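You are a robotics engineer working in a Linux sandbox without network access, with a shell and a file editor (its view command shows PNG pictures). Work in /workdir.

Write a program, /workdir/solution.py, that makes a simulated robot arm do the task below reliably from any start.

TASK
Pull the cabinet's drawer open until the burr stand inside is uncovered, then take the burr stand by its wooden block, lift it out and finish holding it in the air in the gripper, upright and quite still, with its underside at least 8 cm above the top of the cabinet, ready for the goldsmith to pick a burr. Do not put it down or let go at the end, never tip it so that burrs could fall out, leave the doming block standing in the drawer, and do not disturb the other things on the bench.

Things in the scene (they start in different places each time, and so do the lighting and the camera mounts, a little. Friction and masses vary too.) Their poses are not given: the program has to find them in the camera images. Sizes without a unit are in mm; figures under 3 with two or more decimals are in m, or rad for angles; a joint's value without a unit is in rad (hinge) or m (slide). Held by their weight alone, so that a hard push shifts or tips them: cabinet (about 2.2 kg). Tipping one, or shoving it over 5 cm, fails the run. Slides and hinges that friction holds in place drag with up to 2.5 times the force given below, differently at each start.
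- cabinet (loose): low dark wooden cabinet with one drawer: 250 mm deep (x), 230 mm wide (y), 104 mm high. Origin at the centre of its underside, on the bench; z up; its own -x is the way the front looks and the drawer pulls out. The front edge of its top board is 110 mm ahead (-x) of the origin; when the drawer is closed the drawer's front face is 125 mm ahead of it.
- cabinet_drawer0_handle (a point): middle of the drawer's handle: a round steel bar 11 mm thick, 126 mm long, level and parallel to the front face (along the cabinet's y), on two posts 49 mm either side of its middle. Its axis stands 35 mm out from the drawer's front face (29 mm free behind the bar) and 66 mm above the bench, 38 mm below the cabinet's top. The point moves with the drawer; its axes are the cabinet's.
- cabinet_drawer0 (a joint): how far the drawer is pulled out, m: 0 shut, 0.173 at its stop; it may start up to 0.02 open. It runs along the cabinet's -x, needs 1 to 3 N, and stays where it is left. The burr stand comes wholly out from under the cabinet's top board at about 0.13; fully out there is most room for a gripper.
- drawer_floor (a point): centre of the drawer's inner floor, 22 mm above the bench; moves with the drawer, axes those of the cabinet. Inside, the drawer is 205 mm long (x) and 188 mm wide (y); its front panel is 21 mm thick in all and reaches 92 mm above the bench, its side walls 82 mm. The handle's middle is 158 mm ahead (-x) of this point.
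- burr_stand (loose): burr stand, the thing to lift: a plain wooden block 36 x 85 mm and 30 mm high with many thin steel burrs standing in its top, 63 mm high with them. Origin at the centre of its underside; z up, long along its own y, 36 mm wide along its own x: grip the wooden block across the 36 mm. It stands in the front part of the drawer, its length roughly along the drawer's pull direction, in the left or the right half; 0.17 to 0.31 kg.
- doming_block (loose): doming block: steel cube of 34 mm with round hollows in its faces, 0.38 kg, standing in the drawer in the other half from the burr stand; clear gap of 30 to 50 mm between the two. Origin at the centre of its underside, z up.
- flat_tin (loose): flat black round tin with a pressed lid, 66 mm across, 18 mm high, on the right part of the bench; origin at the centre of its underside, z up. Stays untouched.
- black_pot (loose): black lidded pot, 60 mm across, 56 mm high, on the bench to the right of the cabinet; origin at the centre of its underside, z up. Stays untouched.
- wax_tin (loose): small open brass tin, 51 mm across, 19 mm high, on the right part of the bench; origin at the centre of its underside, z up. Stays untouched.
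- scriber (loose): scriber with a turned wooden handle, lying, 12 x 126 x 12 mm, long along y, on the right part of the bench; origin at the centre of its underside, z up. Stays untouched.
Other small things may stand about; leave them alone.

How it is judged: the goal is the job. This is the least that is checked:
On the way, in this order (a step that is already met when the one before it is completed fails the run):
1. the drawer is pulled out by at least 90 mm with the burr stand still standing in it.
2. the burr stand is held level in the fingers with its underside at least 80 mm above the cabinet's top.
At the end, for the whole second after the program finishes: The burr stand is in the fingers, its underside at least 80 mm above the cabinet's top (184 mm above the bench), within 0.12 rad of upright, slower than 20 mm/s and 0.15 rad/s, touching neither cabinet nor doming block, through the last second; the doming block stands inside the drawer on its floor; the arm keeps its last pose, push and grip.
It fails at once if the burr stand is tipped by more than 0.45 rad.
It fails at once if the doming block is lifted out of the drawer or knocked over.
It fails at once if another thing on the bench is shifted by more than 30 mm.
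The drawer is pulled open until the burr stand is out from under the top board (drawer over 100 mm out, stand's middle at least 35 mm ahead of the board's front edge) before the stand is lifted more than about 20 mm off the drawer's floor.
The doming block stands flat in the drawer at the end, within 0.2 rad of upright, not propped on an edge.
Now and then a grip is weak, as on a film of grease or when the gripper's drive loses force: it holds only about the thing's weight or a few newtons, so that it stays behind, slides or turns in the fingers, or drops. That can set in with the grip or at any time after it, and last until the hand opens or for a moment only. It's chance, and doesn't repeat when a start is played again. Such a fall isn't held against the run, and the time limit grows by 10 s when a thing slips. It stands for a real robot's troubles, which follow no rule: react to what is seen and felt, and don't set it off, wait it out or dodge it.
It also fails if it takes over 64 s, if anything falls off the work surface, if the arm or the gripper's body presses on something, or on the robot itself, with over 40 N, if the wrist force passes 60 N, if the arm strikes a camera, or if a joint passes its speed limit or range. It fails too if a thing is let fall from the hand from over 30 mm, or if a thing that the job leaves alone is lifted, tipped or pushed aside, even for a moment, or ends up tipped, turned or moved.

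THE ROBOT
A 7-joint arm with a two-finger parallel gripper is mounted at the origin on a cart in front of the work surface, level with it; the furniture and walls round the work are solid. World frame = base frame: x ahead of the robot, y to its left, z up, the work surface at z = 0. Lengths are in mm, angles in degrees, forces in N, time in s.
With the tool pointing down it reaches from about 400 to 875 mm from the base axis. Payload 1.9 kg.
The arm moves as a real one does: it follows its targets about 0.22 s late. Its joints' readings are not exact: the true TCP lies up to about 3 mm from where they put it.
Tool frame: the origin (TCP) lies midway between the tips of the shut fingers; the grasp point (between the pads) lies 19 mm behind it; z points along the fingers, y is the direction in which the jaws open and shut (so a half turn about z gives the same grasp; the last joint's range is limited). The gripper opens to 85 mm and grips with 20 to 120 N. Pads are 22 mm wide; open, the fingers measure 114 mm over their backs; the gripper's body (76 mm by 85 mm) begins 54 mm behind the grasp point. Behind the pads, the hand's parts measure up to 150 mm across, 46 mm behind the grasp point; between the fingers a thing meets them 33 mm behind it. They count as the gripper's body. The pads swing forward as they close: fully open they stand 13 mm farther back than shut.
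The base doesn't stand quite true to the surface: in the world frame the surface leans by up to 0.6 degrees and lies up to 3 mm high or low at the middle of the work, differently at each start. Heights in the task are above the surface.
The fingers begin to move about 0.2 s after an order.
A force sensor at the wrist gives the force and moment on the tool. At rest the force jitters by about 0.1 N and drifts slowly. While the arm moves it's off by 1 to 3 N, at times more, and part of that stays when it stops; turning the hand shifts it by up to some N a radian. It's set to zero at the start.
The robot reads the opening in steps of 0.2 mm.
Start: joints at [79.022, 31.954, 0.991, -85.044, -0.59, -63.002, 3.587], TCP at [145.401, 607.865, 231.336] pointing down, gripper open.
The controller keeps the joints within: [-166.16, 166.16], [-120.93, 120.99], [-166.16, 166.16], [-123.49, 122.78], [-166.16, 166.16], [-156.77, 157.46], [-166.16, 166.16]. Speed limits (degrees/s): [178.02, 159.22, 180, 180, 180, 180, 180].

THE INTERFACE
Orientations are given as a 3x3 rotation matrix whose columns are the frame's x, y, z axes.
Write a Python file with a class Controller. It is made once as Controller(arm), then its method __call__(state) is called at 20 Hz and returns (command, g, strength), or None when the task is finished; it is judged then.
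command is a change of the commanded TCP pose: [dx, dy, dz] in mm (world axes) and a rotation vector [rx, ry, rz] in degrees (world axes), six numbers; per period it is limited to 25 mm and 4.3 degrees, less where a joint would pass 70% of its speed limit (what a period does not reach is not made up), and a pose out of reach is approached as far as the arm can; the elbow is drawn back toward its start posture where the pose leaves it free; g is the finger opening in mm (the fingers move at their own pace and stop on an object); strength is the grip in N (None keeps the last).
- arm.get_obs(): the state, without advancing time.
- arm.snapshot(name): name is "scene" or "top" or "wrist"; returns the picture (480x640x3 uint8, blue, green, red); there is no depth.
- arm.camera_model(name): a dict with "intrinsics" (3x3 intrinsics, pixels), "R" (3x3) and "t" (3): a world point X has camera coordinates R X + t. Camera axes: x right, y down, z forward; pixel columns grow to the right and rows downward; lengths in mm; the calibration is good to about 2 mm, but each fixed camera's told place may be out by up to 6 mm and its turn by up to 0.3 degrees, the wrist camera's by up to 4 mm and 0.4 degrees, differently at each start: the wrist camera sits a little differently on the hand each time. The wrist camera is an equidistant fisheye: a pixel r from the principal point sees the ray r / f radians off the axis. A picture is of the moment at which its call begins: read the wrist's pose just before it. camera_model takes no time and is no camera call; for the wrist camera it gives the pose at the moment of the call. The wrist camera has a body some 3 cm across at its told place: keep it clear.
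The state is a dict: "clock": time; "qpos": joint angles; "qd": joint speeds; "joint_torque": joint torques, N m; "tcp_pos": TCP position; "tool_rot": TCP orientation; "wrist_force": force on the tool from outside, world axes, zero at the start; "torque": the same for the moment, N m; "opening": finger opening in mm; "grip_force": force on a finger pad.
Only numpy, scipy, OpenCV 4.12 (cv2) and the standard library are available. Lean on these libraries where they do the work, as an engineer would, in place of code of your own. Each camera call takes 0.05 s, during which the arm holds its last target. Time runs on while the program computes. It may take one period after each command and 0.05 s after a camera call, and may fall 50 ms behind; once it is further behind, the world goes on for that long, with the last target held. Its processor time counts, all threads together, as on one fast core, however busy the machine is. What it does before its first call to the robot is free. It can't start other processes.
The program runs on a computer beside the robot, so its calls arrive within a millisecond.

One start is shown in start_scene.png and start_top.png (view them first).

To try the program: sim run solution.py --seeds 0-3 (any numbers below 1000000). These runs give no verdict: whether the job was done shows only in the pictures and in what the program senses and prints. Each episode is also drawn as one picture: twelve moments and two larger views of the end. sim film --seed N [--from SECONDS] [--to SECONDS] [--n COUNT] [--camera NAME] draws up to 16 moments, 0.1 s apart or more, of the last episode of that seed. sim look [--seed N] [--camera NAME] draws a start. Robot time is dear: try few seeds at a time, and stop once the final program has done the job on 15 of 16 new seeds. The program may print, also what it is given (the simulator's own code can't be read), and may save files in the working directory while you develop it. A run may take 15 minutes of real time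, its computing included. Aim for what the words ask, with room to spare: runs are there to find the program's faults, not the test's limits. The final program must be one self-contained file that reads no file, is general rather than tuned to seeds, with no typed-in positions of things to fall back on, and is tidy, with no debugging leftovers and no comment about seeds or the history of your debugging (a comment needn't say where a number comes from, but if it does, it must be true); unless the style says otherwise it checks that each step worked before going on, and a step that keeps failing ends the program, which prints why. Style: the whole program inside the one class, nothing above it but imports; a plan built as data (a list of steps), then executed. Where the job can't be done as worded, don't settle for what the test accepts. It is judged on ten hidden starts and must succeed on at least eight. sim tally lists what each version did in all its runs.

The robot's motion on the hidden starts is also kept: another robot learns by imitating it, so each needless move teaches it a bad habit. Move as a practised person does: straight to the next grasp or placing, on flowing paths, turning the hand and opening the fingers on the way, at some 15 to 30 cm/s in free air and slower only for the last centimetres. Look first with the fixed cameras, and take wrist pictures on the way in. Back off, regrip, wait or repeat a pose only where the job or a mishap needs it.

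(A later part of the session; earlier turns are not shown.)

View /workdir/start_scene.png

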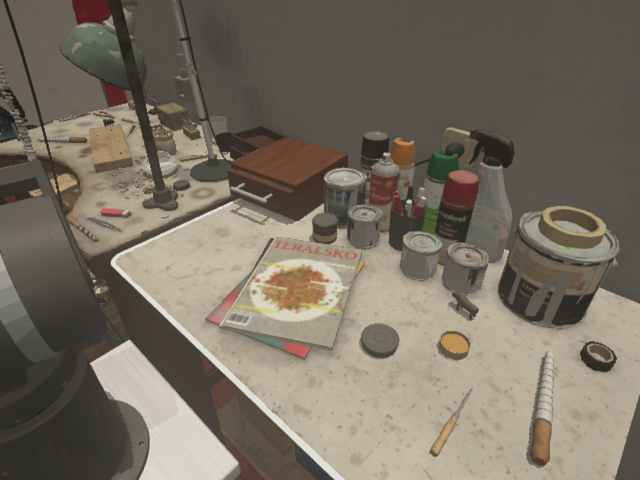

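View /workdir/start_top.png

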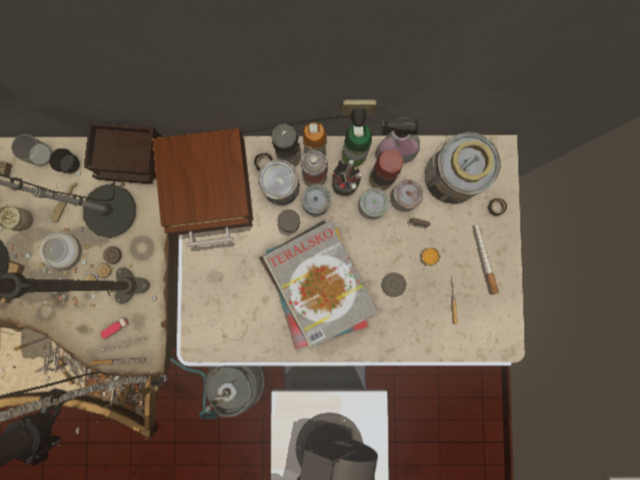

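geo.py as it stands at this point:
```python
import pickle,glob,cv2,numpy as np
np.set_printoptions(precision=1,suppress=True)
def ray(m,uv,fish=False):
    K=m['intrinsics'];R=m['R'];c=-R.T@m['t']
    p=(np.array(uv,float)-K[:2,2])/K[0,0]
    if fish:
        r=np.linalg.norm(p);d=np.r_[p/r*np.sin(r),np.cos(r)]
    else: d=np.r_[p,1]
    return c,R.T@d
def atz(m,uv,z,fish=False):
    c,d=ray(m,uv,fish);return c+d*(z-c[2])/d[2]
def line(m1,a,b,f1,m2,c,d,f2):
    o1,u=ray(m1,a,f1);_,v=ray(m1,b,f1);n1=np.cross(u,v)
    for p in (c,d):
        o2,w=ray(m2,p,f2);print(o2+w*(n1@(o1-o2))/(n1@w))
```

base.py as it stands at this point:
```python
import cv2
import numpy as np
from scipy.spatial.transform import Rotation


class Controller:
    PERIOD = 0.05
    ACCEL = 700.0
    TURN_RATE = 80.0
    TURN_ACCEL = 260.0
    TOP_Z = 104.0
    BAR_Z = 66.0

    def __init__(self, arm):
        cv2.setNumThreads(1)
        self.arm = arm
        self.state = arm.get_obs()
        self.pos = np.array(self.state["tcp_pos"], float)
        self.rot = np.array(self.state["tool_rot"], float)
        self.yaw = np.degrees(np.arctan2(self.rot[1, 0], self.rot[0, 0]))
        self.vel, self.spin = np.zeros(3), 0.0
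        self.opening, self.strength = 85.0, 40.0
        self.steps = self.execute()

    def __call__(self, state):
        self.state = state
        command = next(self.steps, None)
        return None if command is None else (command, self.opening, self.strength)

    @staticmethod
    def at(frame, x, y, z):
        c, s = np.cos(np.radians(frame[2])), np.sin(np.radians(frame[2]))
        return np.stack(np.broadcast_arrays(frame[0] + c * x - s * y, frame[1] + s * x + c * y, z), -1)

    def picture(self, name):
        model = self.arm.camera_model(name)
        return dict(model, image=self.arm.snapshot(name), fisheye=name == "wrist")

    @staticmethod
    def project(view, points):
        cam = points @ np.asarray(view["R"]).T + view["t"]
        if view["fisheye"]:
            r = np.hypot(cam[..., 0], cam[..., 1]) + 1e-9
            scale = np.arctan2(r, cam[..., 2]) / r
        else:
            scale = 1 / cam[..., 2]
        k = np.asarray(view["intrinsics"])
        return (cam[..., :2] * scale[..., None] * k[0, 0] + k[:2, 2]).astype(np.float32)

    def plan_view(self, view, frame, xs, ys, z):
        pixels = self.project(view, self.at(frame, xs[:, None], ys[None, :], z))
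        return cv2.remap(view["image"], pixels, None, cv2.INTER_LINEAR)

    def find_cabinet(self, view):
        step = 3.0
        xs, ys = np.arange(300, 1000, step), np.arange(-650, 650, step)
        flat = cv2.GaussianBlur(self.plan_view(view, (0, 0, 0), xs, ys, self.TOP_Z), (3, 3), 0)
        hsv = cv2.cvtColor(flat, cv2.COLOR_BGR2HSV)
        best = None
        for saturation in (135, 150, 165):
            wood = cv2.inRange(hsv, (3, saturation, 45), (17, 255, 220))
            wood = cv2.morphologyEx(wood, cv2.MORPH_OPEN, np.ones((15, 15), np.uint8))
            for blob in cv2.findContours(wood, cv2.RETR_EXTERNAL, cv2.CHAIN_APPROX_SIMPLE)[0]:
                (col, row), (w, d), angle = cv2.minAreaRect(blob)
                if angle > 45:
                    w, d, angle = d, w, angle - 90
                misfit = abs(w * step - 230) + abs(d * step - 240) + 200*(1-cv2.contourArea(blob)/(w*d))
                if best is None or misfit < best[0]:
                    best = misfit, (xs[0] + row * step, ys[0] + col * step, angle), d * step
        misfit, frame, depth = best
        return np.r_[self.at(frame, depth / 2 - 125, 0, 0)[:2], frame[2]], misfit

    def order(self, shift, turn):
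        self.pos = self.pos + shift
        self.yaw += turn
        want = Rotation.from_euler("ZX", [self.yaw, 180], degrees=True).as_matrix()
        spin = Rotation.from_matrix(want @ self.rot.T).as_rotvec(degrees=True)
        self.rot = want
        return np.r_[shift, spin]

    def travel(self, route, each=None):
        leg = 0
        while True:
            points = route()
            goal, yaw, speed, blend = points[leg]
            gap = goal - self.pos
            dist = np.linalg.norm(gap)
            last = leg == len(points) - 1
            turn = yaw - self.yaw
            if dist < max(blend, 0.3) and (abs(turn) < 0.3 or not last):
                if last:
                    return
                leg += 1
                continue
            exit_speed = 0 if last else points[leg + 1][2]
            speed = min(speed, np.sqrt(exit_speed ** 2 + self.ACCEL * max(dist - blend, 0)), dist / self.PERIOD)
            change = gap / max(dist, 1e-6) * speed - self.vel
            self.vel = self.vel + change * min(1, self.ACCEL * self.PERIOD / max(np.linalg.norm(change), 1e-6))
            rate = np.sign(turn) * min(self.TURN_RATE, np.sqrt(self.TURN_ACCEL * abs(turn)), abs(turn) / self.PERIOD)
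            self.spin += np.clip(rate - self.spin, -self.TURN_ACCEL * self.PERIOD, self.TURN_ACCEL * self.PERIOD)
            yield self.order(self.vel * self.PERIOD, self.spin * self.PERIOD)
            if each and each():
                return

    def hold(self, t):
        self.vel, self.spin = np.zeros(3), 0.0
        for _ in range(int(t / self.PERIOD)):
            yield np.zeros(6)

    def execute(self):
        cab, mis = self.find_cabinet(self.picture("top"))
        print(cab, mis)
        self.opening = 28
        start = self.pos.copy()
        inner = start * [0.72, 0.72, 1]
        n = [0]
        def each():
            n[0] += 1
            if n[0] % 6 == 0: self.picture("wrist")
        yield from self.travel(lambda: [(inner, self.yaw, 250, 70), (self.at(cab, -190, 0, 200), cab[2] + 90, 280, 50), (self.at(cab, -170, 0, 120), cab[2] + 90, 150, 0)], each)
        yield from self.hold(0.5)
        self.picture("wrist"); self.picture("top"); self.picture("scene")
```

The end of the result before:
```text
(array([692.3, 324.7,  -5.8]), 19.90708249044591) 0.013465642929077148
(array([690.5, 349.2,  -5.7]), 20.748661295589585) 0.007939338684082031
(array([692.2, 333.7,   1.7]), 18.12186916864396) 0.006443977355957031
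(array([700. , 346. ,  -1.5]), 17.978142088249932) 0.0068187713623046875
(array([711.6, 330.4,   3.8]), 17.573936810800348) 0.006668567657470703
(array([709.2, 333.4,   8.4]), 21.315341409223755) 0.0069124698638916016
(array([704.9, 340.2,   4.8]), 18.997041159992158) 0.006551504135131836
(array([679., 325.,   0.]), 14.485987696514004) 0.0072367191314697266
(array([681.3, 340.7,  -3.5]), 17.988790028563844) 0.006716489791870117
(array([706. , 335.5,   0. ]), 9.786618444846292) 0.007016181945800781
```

```bash
cd /workdir; sed -i 's/col \* step, angle), d/col * step, -angle), d/' base.py; cat base.py wrap.txt > dev.py; sim run dev.py --seeds 0,5; ls d pics
cat > show.py <<'E'
import sys,pickle,cv2,numpy as np
P,L=pickle.load(open('d/r_%s.pkl'%sys.argv[1],'rb'))
idx=[int(a) for a in sys.argv[2:]] or [i for i,p in enumerate(P) if p['name']=='wrist'][-12:]
ims=[]
for i in idx:
    p=P[i];im=p['image'].copy();cv2.putText(im,'%d t=%.2f %s'%(i,p['st']['clock'],p['st']['tcp_pos'].round()),(5,20),0,0.6,(0,255,0),2);ims.append(im)
while len(ims)%3: ims.append(ims[0]*0)
cv2.imwrite('a.png',np.vstack([np.hstack(ims[i:i+3]) for i in range(0,len(ims),3)]))
E
```

```text
seed 0: ran (5.75 s)
  peaks (forces smoothed over 0.04 s; joint_speed as a share of its limit): {'wrist_N': 0.91, 'joint_speed': 0.3}
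  printed:
    [692.30980634 322.60295032   5.82633972] 19.90708249044591
    saved 448.1
seed 5: ran (5.8 s)
  peaks (forces smoothed over 0.04 s; joint_speed as a share of its limit): {'wrist_N': 0.89, 'joint_speed': 0.2}
  printed:
    [711.55341514 331.46323989  -3.81407452] 17.573936810800348
    saved 424.5
seed 0 drawn, picture: /workdir/pics/film_12_0.png
seed 5 drawn, picture: /workdir/pics/film_12_5.png
2 run
d:
p0_20743.pkl
p1_20761.pkl
p2_40232.pkl
p3_40293.pkl
p4_42160.pkl
p5_42719.pkl
p6_46785.pkl
p7_47044.pkl
p8_48165.pkl
p9_48789.pkl
r_424.5.pkl
r_448.1.pkl

pics:
film_12_0.png
film_12_5.png
look_1.png
look_2.png
part_0_0.png
```

```bash
cd /workdir; python3 show.py 448.1
```

View /workdir/a.png

View /workdir/pics/film_12_5.png

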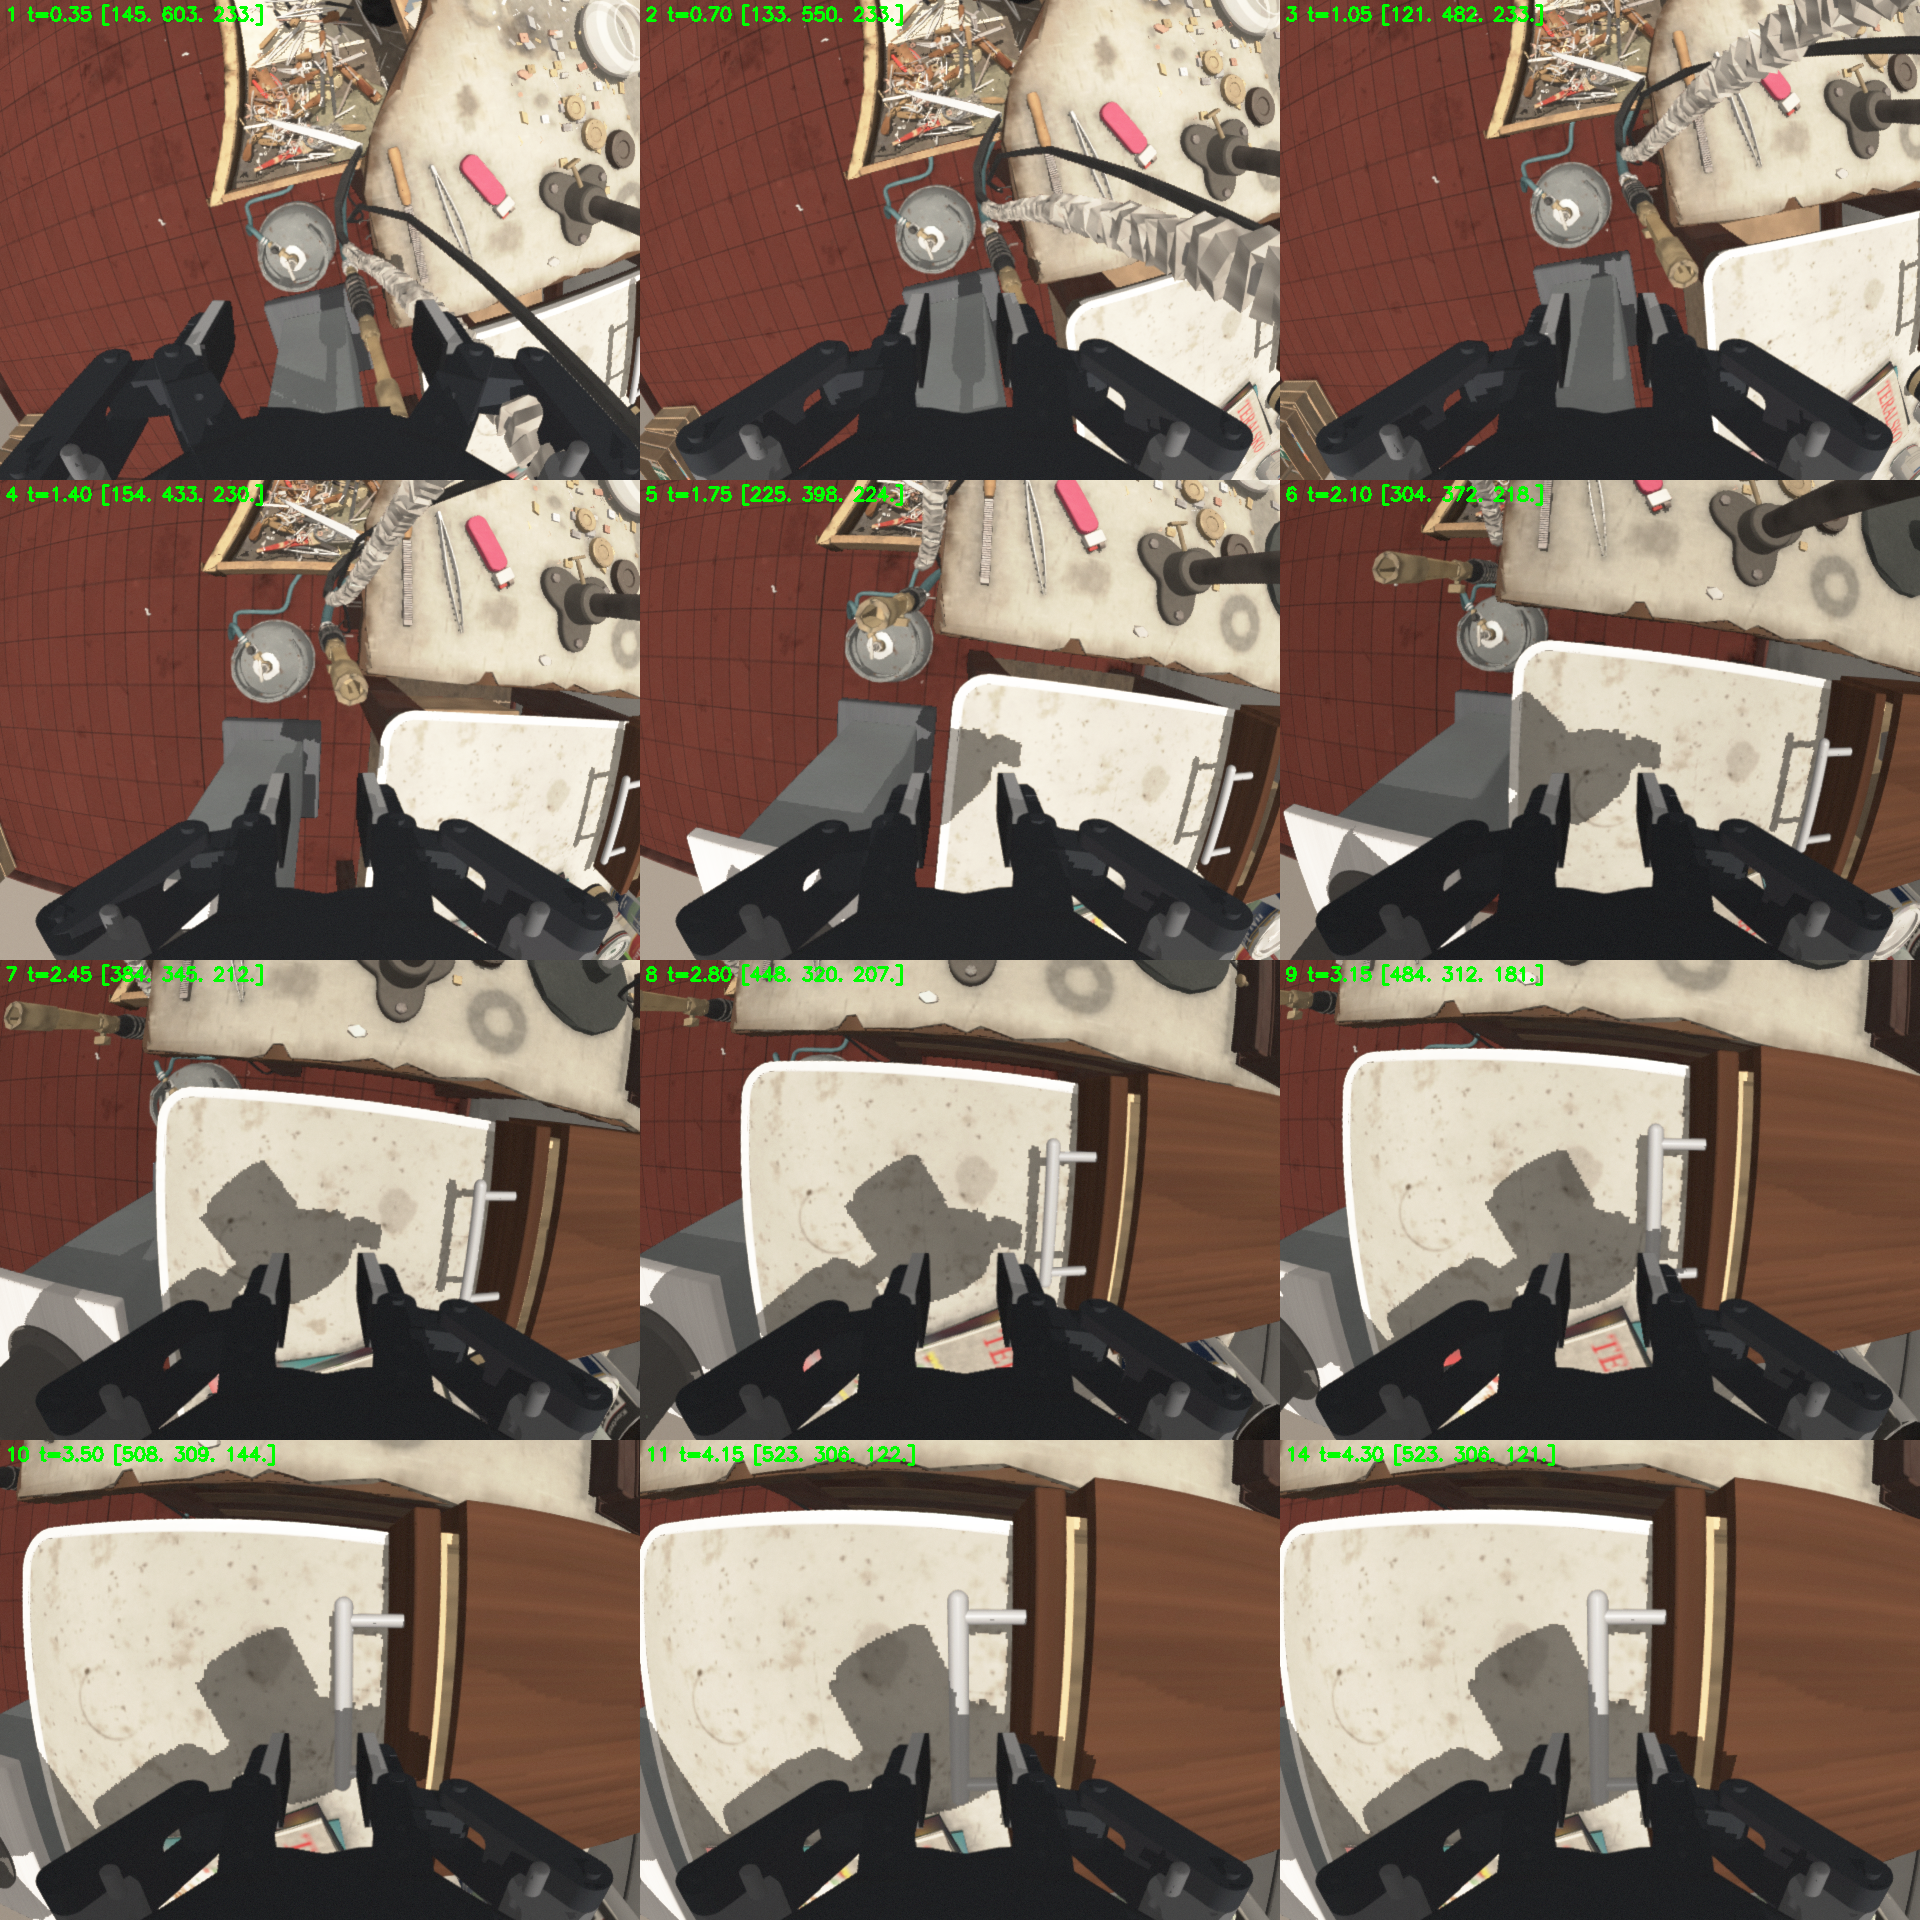

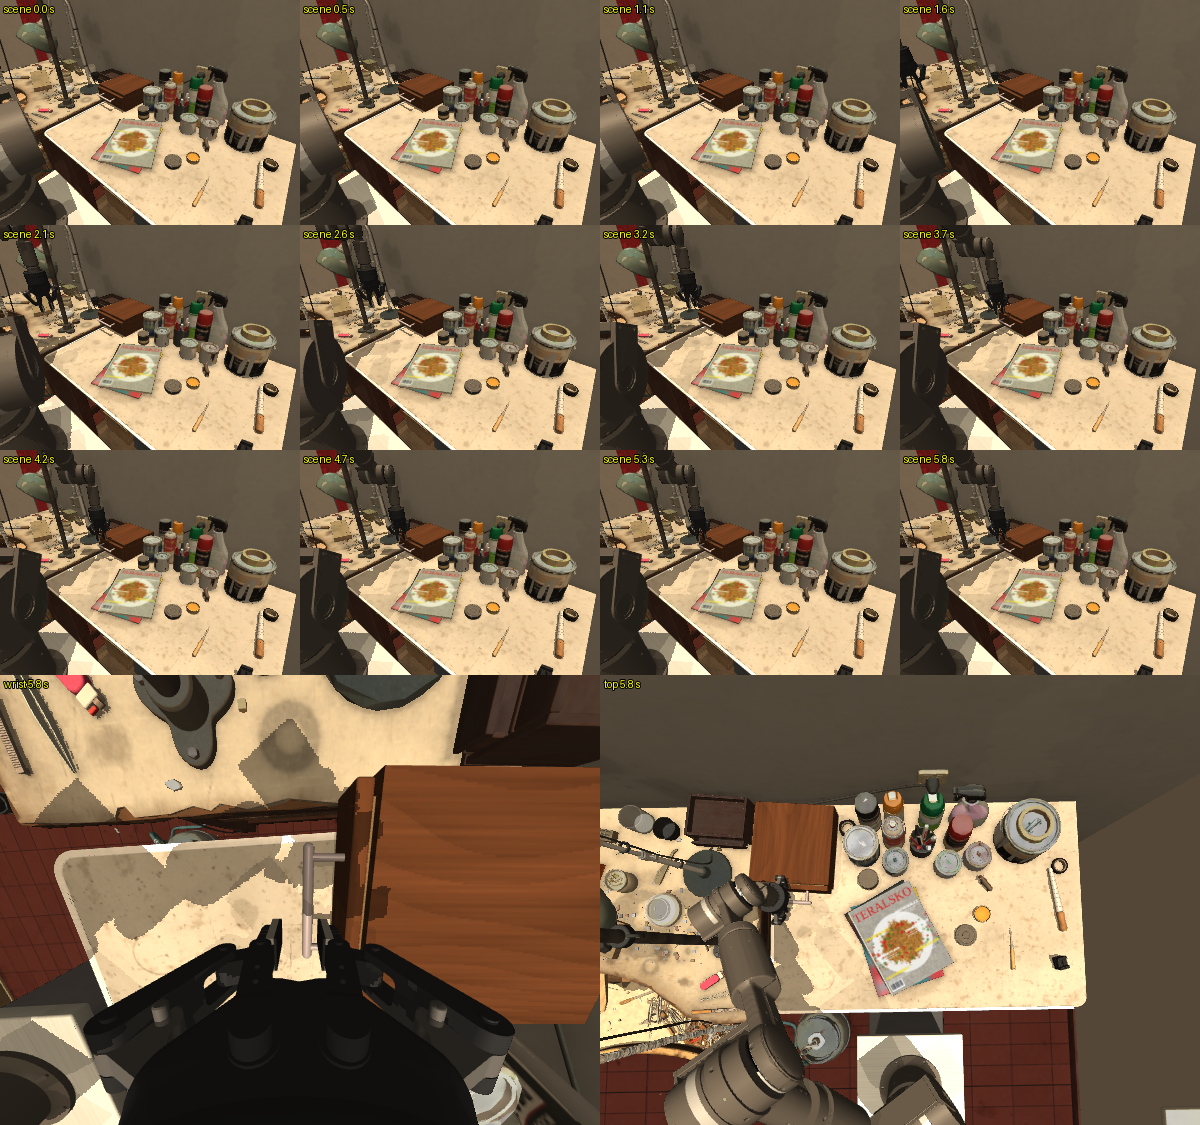

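```bash
cd /workdir; cat > t2.py <<'E'
from geo import *
import base
c=base.Controller.__new__(base.Controller)
rows=[];fr=[]
for tag in ('448.1','424.5'):
    P,L=pickle.load(open('d/r_%s.pkl'%tag,'rb'))
    cab,_=c.find_cabinet(P[0]);r=[]
    for i in (7,8,9,10,11):
        f=c.plan_view(P[i],cab,np.arange(-220,-80,.5),np.arange(-80,130,.5),66).transpose(1,0,2)[::-1]
        g=f.astype(np.float32)+5;b=np.clip(128+800*np.log(g[...,0]/g[...,1]),0,255).astype(np.uint8)
        r.append(np.vstack([f,cv2.cvtColor(b,8)]))
    rows.append(np.hstack(r))
    fr.append(np.hstack([cv2.resize(P[i]['image'][270:430,230:410],None,fx=4,fy=4,interpolation=cv2.INTER_CUBIC) for i in (7,11)]))
    p=P[11];s=p['st'];print(s['opening'])
    for x in (11,-11):
      for z in (-2,-39): print(x,z,[c.project(p,s['tcp_pos']+s['tool_rot']@np.array([x,y,z])) for y in (-14,14)])
cv2.imwrite('a.png',np.vstack(rows));cv2.imwrite('b.png',np.vstack(fr))
E
python3 t2.py
```

View /workdir/a.png

View /workdir/b.png

```text
28.098000000000003
11 -2 [array([285.8, 284.1], dtype=float32), array([354.3, 284.2], dtype=float32)]
11 -39 [array([274.9, 327.1], dtype=float32), array([363.4, 327.3], dtype=float32)]
-11 -2 [array([287.6, 331.2], dtype=float32), array([352.7, 331.4], dtype=float32)]
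-11 -39 [array([278.5, 382.4], dtype=float32), array([360.2, 382.7], dtype=float32)]
28.098000000000003
11 -2 [array([285.8, 284.1], dtype=float32), array([354.3, 284.3], dtype=float32)]
11 -39 [array([274.9, 327.1], dtype=float32), array([363.3, 327.3], dtype=float32)]
-11 -2 [array([287.6, 331.2], dtype=float32), array([352.6, 331.4], dtype=float32)]
-11 -39 [array([278.5, 382.4], dtype=float32), array([360.2, 382.7], dtype=float32)]
```

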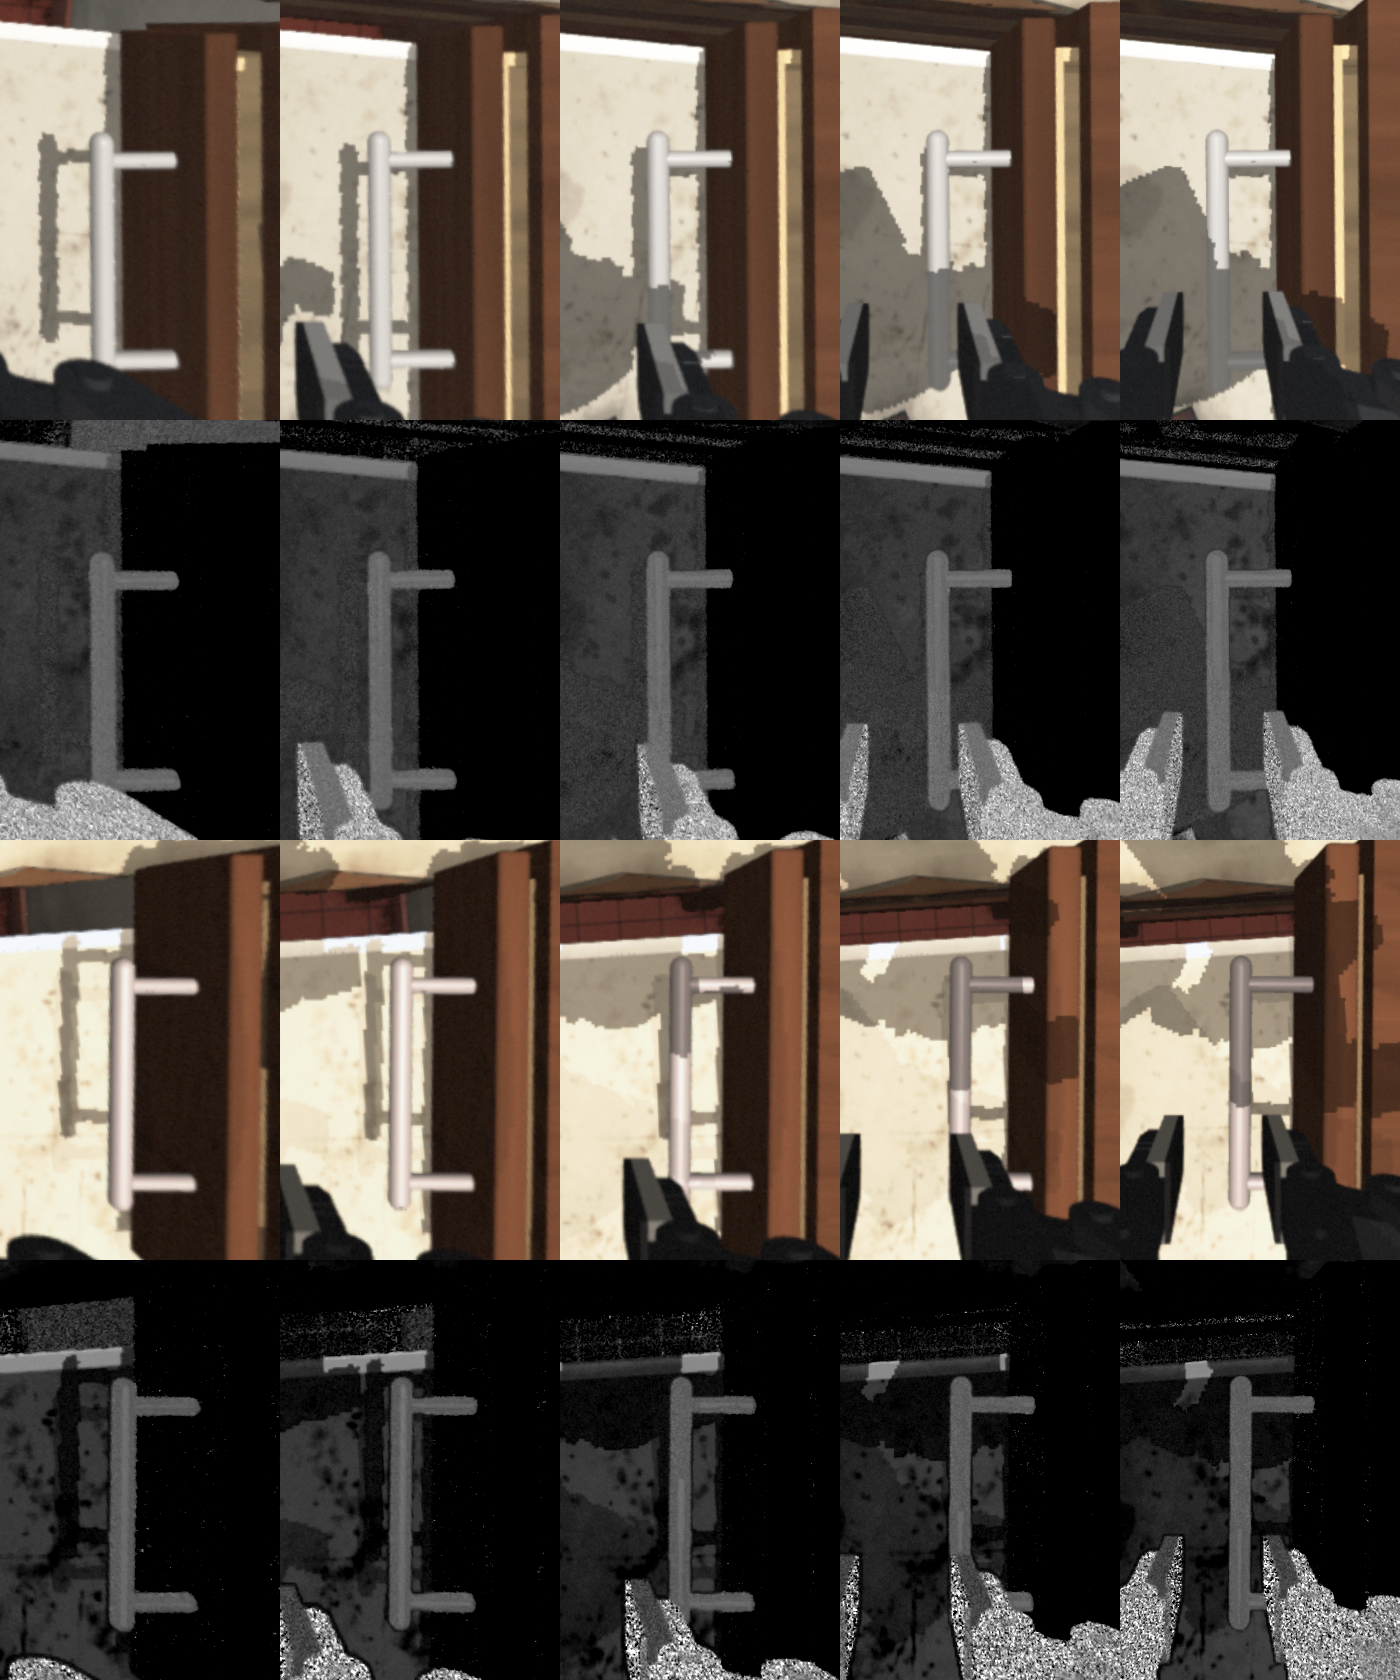

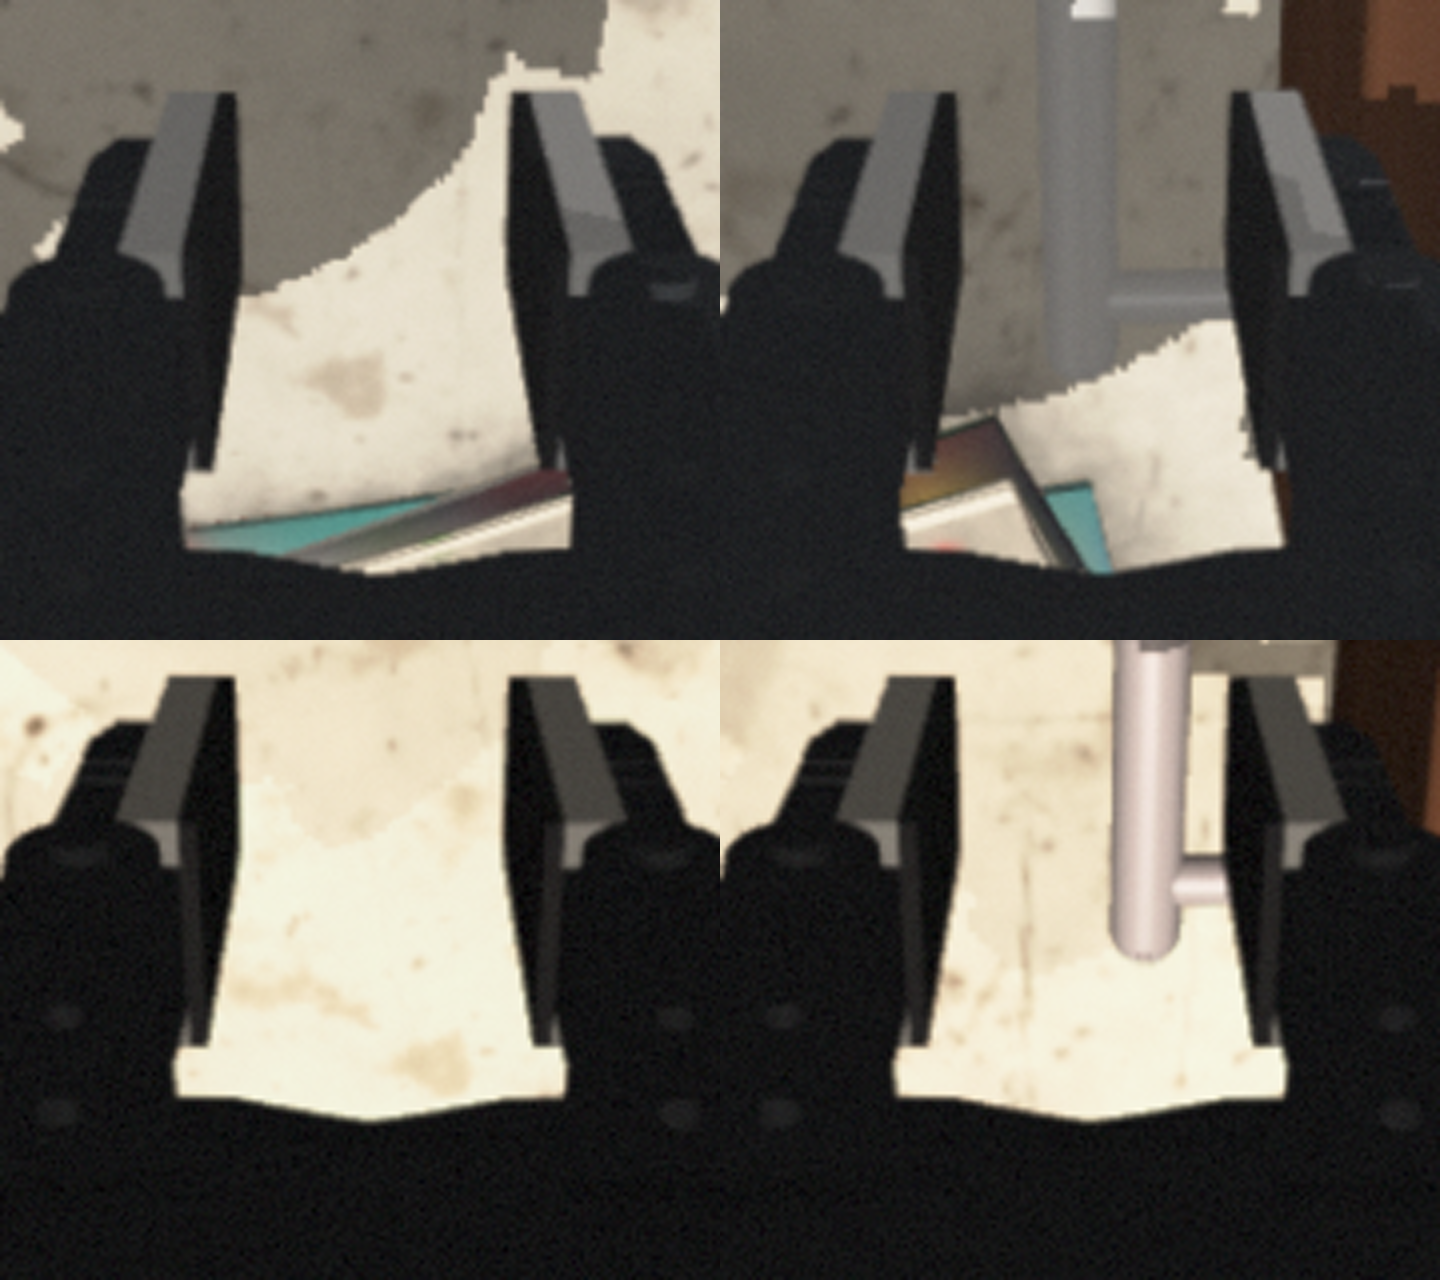

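```bash
cd /workdir; python3 - <<'E'
s=open('base.py').read()
i=s.index('    def order(');
vis='''    def calibrate(self, view, tcp, rot, opening):
        half, tip = opening / 2, -self.pad_setback(opening)
        u = np.linspace(0.1, 0.9, 8)[:, None]
        edges = []
        for s in (-1, 1):
            a, b, c = np.array([[11, s * half, tip], [-11, s * half, tip], [-11, s * half, tip - 37.5]])
            edges += [(a + u * (b - a), (-s, 0)), (b + u * (c - b), (-s, 0)),
                      (a + u * [0, s * 6, 0], (0, -1)), (c + u * [0, s * 2, 0], (0, 1))]
        points = np.vstack([p for p, _ in edges]) @ rot.T + tcp
        outward = np.repeat([n for _, n in edges], len(u), 0).astype(np.float32)
        light = cv2.GaussianBlur(np.sqrt(view["image"].max(2).astype(np.float32)), (0, 0), 0.8)
        best = np.zeros(3)
        for reach, count in ((5, 11), (1, 9)):
            axis = np.linspace(-reach, reach, count)
            shifts = best + np.stack(np.meshgrid(axis, axis, axis), -1).reshape(-1, 3)
            pixels = self.project(view, points - (shifts @ rot.T)[:, None])
            out, inside = (cv2.remap(light, pixels + k * outward, None, cv2.INTER_LINEAR) for k in (reach ** 0.4, -reach ** 0.4))
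            score = (out - inside).mean(1)
            best = shifts[score.argmax()]
        return best, score.max()

    @staticmethod
    def pad_setback(opening):
        return np.interp(opening, [0, 28, 50, 70, 85], [0, 1.2, 3.8, 8, 13])

    def match(self, view, frame, z, feature, outline, reach, turns):
        ends = np.array(outline, float).reshape(-1, 2)
        low, high = np.floor(ends.min(0)) - 2, np.ceil(ends.max(0)) + 2
        kernels = np.zeros((2, *(high - low + 1).astype(int)), np.float32)
        for x0, y0, x1, y1 in outline:
            n = int(np.hypot(x1 - x0, y1 - y0))
            rows, cols = np.rint(np.linspace((x0, y0), (x1, y1), n + 1) - low).astype(int).T
            kernels[:, rows, cols] = np.sign([[y0 - y1], [x1 - x0]])
        xs, ys = (np.arange(low[k] - reach[k], high[k] + reach[k] + 1) for k in (0, 1))
        scores = []
        for turn in turns:
            flat = self.plan_view(view, frame + [0, 0, turn], xs, ys, z)
            scores.append(sum(cv2.matchTemplate(g, k, cv2.TM_CCORR) for g, k in zip(feature(flat), kernels)))
        scores = np.array(scores) / np.abs(kernels).sum()
        peak = np.array(np.unravel_index(scores.argmax(), scores.shape))
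        fine = peak.astype(float)
        for k, e in enumerate(np.eye(3, dtype=int)):
            if 0 < peak[k] < scores.shape[k] - 1:
                a, b, c = (scores[tuple(peak + j * e)] for j in (-1, 0, 1))
                fine[k] += 0.5 * (a - c) / min(a - 2 * b + c, -1e-9)
        turned = frame + [0, 0, turns[peak[0]]]
        centre = self.at(turned, fine[1] - reach[0], fine[2] - reach[1], 0)
        return np.r_[centre[:2], frame[2] + np.interp(fine[0], range(len(turns)), turns)], scores.max()

    @staticmethod
    def slopes(value, scale, valid):
        value = cv2.GaussianBlur(value, (0, 0), 0.9)
        valid = cv2.erode(valid.astype(np.uint8), np.ones((5, 5), np.uint8))
        return [(np.tanh(g / scale) * valid).astype(np.float32) for g in np.gradient(value)]

    def steel_edges(self, flat):
        colour = flat.astype(np.float32) + 5
        return self.slopes(np.log(colour[..., 0] / colour[..., 1]), 0.025, flat.max(2) > 45)

    def find_bar(self, view, guess, reach, turns):
        outline = [(-6, 58, -6, -58), (6, -44, 6, 44), (3, 63, -3, 63), (-3, -63, 3, -63)]
        for y in (-49, 49):
            outline += [(8, y - 4, 33, y - 4), (33, y + 4, 8, y + 4)]
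        return self.match(view, guess, self.BAR_Z, self.steel_edges, outline, reach, turns)

    def drawer_gap(self, view, bar):
        xs = np.arange(40, 80, 0.5)
        red = self.plan_view(view, bar, xs, np.arange(10, 90, 2.0), self.TOP_Z)[..., 2]
        light = np.log(red + 5.0)
        rise = np.median(light[3:] - light[:-3], axis=1)
        peaks = [i for i in range(1, len(rise) - 1) if rise[i] > 0.25 and rise[i] >= rise[i - 1:i + 2].max()]
        return xs[peaks[-1]] + 0.75 - 50 if peaks else None

'''
open('base.py','w').write(s[:i]+vis+s[i:])
E
cat > t2.py <<'E'
from geo import *
import base,time
c=base.Controller.__new__(base.Controller)
np.set_printoptions(precision=2)
for tag in ('448.1','424.5'):
    P,L=pickle.load(open('d/r_%s.pkl'%tag,'rb'))
    cab,_=c.find_cabinet(P[0]);g=np.r_[c.at(cab,-170,0,0)[:2],cab[2]];print(g)
    for i in (5,6,7,8,9,10,11):
        p=P[i];s=p['st'];t=time.time();cal=c.calibrate(p,s['tcp_pos'],s['tool_rot'],s['opening']);t1=time.time()
        b,sc=c.find_bar(p,g,(25,25),np.arange(-4,4.1,1));t2=time.time()
        print(i,s['tcp_pos'],cal,b,round(sc,2),c.drawer_gap(p,b),round(t1-t,3),round(t2-t1,3))
E
python3 t2.py
```

```text
[523.19 305.35   5.83]
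5 [225.18 397.56 224.07] (array([ 6., -2., -5.]), np.float32(2.5748668)) [524.79 305.17   5.87] 0.54 None 0.018 0.032
6 [304.35 372.03 217.8 ] (array([ 2.25, -1.25,  0.  ]), np.float32(3.3744202)) [525.94 305.35   6.29] 0.58 9.75 0.018 0.027
7 [383.62 344.8  212.18] (array([ 2.  , -1.25,  4.5 ]), np.float32(3.2915964)) [524.75 305.21   6.5 ] 0.65 10.25 0.018 0.028
8 [448.08 320.21 207.34] (array([ 3. , -1.5, -1. ]), np.float32(3.0370724)) [523.22 305.27   6.46] 0.64 10.75 0.017 0.028
9 [483.64 311.96 181.29] (array([ 0.75, -1.25,  2.  ]), np.float32(2.8844705)) [522.26 305.99   5.84] 0.55 10.75 0.018 0.027
10 [508.15 308.7  144.34] (array([ 1.25, -1.25,  1.25]), np.float32(2.689147)) [522.15 305.94   6.46] 0.58 11.75 0.017 0.027
11 [523.14 306.21 121.69] (array([ 2.25, -1.25,  0.  ]), np.float32(2.449277)) [522.01 306.06   6.06] 0.56 11.25 0.018 0.029
[541.93 342.77  -3.81]
5 [224.21 408.39 223.2 ] (array([-0.25, -1.5 , -6.  ]), np.float32(2.7962892)) [553.75 349.87  -4.72] 0.18 None 0.017 0.027
6 [306.17 392.41 217.41] (array([-4., -1., -1.]), np.float32(4.466593)) [553.16 350.8   -4.53] 0.45 None 0.018 0.028
7 [390.17 371.4  212.28] (array([-4., -1., -1.]), np.float32(4.433283)) [553.58 350.93  -4.37] 0.38 0.25 0.018 0.026
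8 [457.25 356.9  206.83] (array([-2.75, -1.  ,  2.  ]), np.float32(4.5296683)) [552.78 350.81  -4.24] 0.48 0.75 0.018 0.028
9 [497.41 349.73 186.67] (array([-2.5, -1. ,  0.5]), np.float32(4.4056225)) [551.87 350.09  -4.98] 0.53 1.25 0.019 0.031
10 [523.64 346.22 149.99] (array([-4., -1., -1.]), np.float32(4.417671)) [552.39 350.6   -3.91] 0.44 1.75 0.019 0.027
11 [542.13 343.44 121.74] (array([-4., -1., -1.]), np.float32(4.375078)) [552.45 350.53  -3.94] 0.6 1.75 0.017 0.027
```

```bash
cd /workdir; python3 - <<'E'
s=open('base.py').read()
i=s.index('    def execute(');
s=s[:i]+'''    def execute(self):
        cab, mis = self.find_cabinet(self.picture("top"))
        self.bar = np.r_[self.at(cab, -170, 0, 0)[:2], cab[2]]
        self.opening = 28
        start = self.pos.copy()
        inner = start * [0.72, 0.72, 1]
        n = [0]; off=[np.zeros(3)]; gap=[10]
        def each():
            n[0] += 1
            d = np.linalg.norm(self.state["tcp_pos"][:2]-self.bar[:2])
            if n[0] % 4 == 0 and d < 200 and self.state["tcp_pos"][2]>115:
                st=self.arm.get_obs(); v=self.picture("wrist")
                if not off[0].any():
                    off[0]=self.calibrate(v,st["tcp_pos"],st["tool_rot"],st["opening"])[0]*[0,1,0]
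                v=dict(v); v["t"]=v["t"]-v["R"]@st["tool_rot"]@off[0]
                self.bar,sc=self.find_bar(v,self.bar,(22,22),np.arange(-2,2.1,1))
                gap[0]=self.drawer_gap(v,self.bar) or gap[0]
                print(st["clock"],self.bar,sc,gap)
        B=lambda x,z,v,b:(self.at(self.bar,x,0,z),self.bar[2]+90,v,b)
        yield from self.travel(lambda: [(inner, self.yaw, 250, 70), B(-20,190,280,50), B(0,115,180,10), B(0,54,90,0)], each)
        yield from self.hold(0.25)
        self.opening=0; self.strength=30
        yield from self.hold(0.6)
        print(self.state)
        def each2():
            n[0]+=1
            if n[0]%6==0: self.picture("wrist")
        pull=165-gap[0]
        yield from self.travel(lambda: [B(-pull,54,140,0)], each2)
        yield from self.hold(0.3)
        self.picture("wrist"); self.picture("top"); self.picture("scene")
        self.opening=28
        yield from self.hold(0.35)
        yield from self.travel(lambda: [B(-pull,140,200,35),(self.at(self.bar,-pull+110,0,150),self.bar[2],130,0)], each2)
        self.opening=52
        yield from self.hold(0.6)
'''
open('base.py','w').write(s)
E
cat base.py wrap.txt > dev.py; sim run dev.py --seeds 0,5,6
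```

```text
seed 0: ran (11.15 s)
  peaks (forces smoothed over 0.04 s; joint_speed as a share of its limit): {'wrist_N': 41.41, 'joint_speed': 0.34}
  printed:
    2.05 [523.8141205  305.39562748   6.0464202 ] 0.6433779 [np.float64(9.75)]
    2.3 [522.63209555 305.04987873   6.28001571] 0.6800603 [np.float64(10.25)]
    2.55 [521.62756568 305.10176115   6.01398724] 0.6001355 [np.float64(10.75)]
    2.8 [521.13098476 305.70459045   6.83193588] 0.52149326 [np.float64(11.25)]
    3.05 [520.78070163 306.52241843   6.22102377] 0.511356 [np.float64(11.25)]
    3.3 [520.71186476 306.00478882   6.41121142] 0.578531 [np.float64(11.75)]
    {'clock': 4.8, 'qpos': array([ 34.81544255,  42.90910729,  -1.84504098, -96.06377565,
             2.03329842, -40.94610229, -64.5355991 ]), 'qd': array([-0.19095088,  0.01015543,  0.26026827, -0.00814894, -0.41989245,
            0.11259473,  0.26798811]), 'joint_torque': array([-14.32654916, -32.2397575 ,   7.22115514,  -4.03729939,
            -4.72050412,   1.96017595,   0.51961249]), 'tcp_pos': array([521.28698141, 306.51972043,  55.49679071]), 'tool_rot': array([[-1.12628889e-01,  9.93636697e-01,  9.20568905e-04],
           [ 9.93634931e-01,  1.12626646e-01,  2.20490610e-03],
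           [ 2.08719503e-03,  1.16304555e-03, -9.99997145e-01]]), 'wrist_force': array([-2.81308639, -0.54043759,  7.4712099 ]), 'torque': array([-0.1130548 ,  0.40683134, -0.04250426]), 'grip_force': 30.411382913589478, 'opening': 9.812}
    saved 448.1
seed 5: ran (11.35 s)
  peaks (forces smoothed over 0.04 s; joint_speed as a share of its limit): {'wrist_N': 39.63, 'joint_speed': 0.33}
  printed:
    2.05 [551.71028813 351.09161491  -4.53131732] 0.49982145 [np.float64(0.75)]
    2.3 [552.44507135 351.11532087  -4.2880328 ] 0.59055954 [np.float64(0.25)]
    2.55 [551.40599944 350.4574718   -3.35393199] 0.50738424 [np.float64(2.25)]
    2.8 [551.10029554 350.31519535  -3.77736663] 0.5159485 [np.float64(1.75)]
    3.05 [551.16211322 350.46177701  -3.660478  ] 0.4734199 [np.float64(1.75)]
    3.3 [551.33018039 350.48836963  -4.04945615] 0.5682578 [np.float64(1.75)]
    {'clock': 4.9, 'qpos': array([ 35.63795622,  46.41523715,  -0.41083154, -87.70536078,
             0.49318315, -45.78329172, -50.94084551]), 'qd': array([-0.16802625, -0.08266109,  0.49767368,  0.16409646, -0.63871022,
           -0.04072309,  0.27930836]), 'joint_torque': array([-14.57885626, -40.71484193,   7.33812448,  -3.48562903,
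            -4.67965419,   2.22492246,   0.55854266]), 'tcp_pos': array([551.84065085, 350.92024344,  55.33304834]), 'tool_rot': array([[ 7.05728474e-02,  9.97506283e-01,  8.29308611e-04],
           [ 9.97504934e-01, -7.05742353e-02,  1.78417810e-03],
           [ 1.83825669e-03,  7.01324902e-04, -9.99998064e-01]]), 'wrist_force': array([-1.87479504, -0.98059971,  9.379604  ]), 'torque': array([-0.15820927,  0.37786164,  0.0023208 ]), 'grip_force': 30.561406016349792, 'opening': 9.589}
    saved 424.5
seed 6: ran (11.1 s)
  peaks (forces smoothed over 0.04 s; joint_speed as a share of its limit): {'wrist_N': 40.0, 'joint_speed': 0.33}
  printed:
    2.05 [515.05876115 323.40942191   0.91548581] 0.52820843 [np.float64(12.25)]
    2.3 [514.41976118 324.17449246   0.62968434] 0.6225329 [np.float64(11.25)]
    2.55 [513.38009113 324.34434226   0.91394575] 0.6082192 [np.float64(11.75)]
    2.8 [5.12668307e+02 3.25797252e+02 1.46154717e-01] 0.4888295 [np.float64(11.25)]
    3.05 [512.43096849 325.60071952   1.07463486] 0.464174 [np.float64(12.75)]
    3.3 [511.75833073 325.75803401   0.92327131] 0.5572861 [np.float64(13.25)]
    {'clock': 4.75, 'qpos': array([ 36.83618817,  43.08929299,  -1.84586602, -95.60593813,
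             2.01878654, -41.22751986, -56.9867838 ]), 'qd': array([-0.13044404,  0.07895795,  0.35704373,  0.07442626, -0.4593045 ,
            0.0809447 ,  0.35386763]), 'joint_torque': array([-14.43714359, -33.53112528,   7.27816028,  -4.00828051,
            -4.73520477,   2.17036107,   0.50456923]), 'tcp_pos': array([512.28161458, 326.2351798 ,  55.67857972]), 'tool_rot': array([[-1.67466263e-02,  9.99859400e-01,  8.54937198e-04],
           [ 9.99857594e-01,  1.67448017e-02,  2.09855795e-03],
           [ 2.08394714e-03,  8.89959216e-04, -9.99997433e-01]]), 'wrist_force': array([-2.6532195 , -1.10697333,  8.11370048]), 'torque': array([-0.15685697,  0.40186209, -0.08255617]), 'grip_force': 30.59329479932785, 'opening': 9.812}
    saved 442.1
seed 0 drawn, picture: /workdir/pics/film_15_0.png
seed 5 drawn, picture: /workdir/pics/film_15_5.png
seed 6 drawn, picture: /workdir/pics/film_15_6.png
3 run
```

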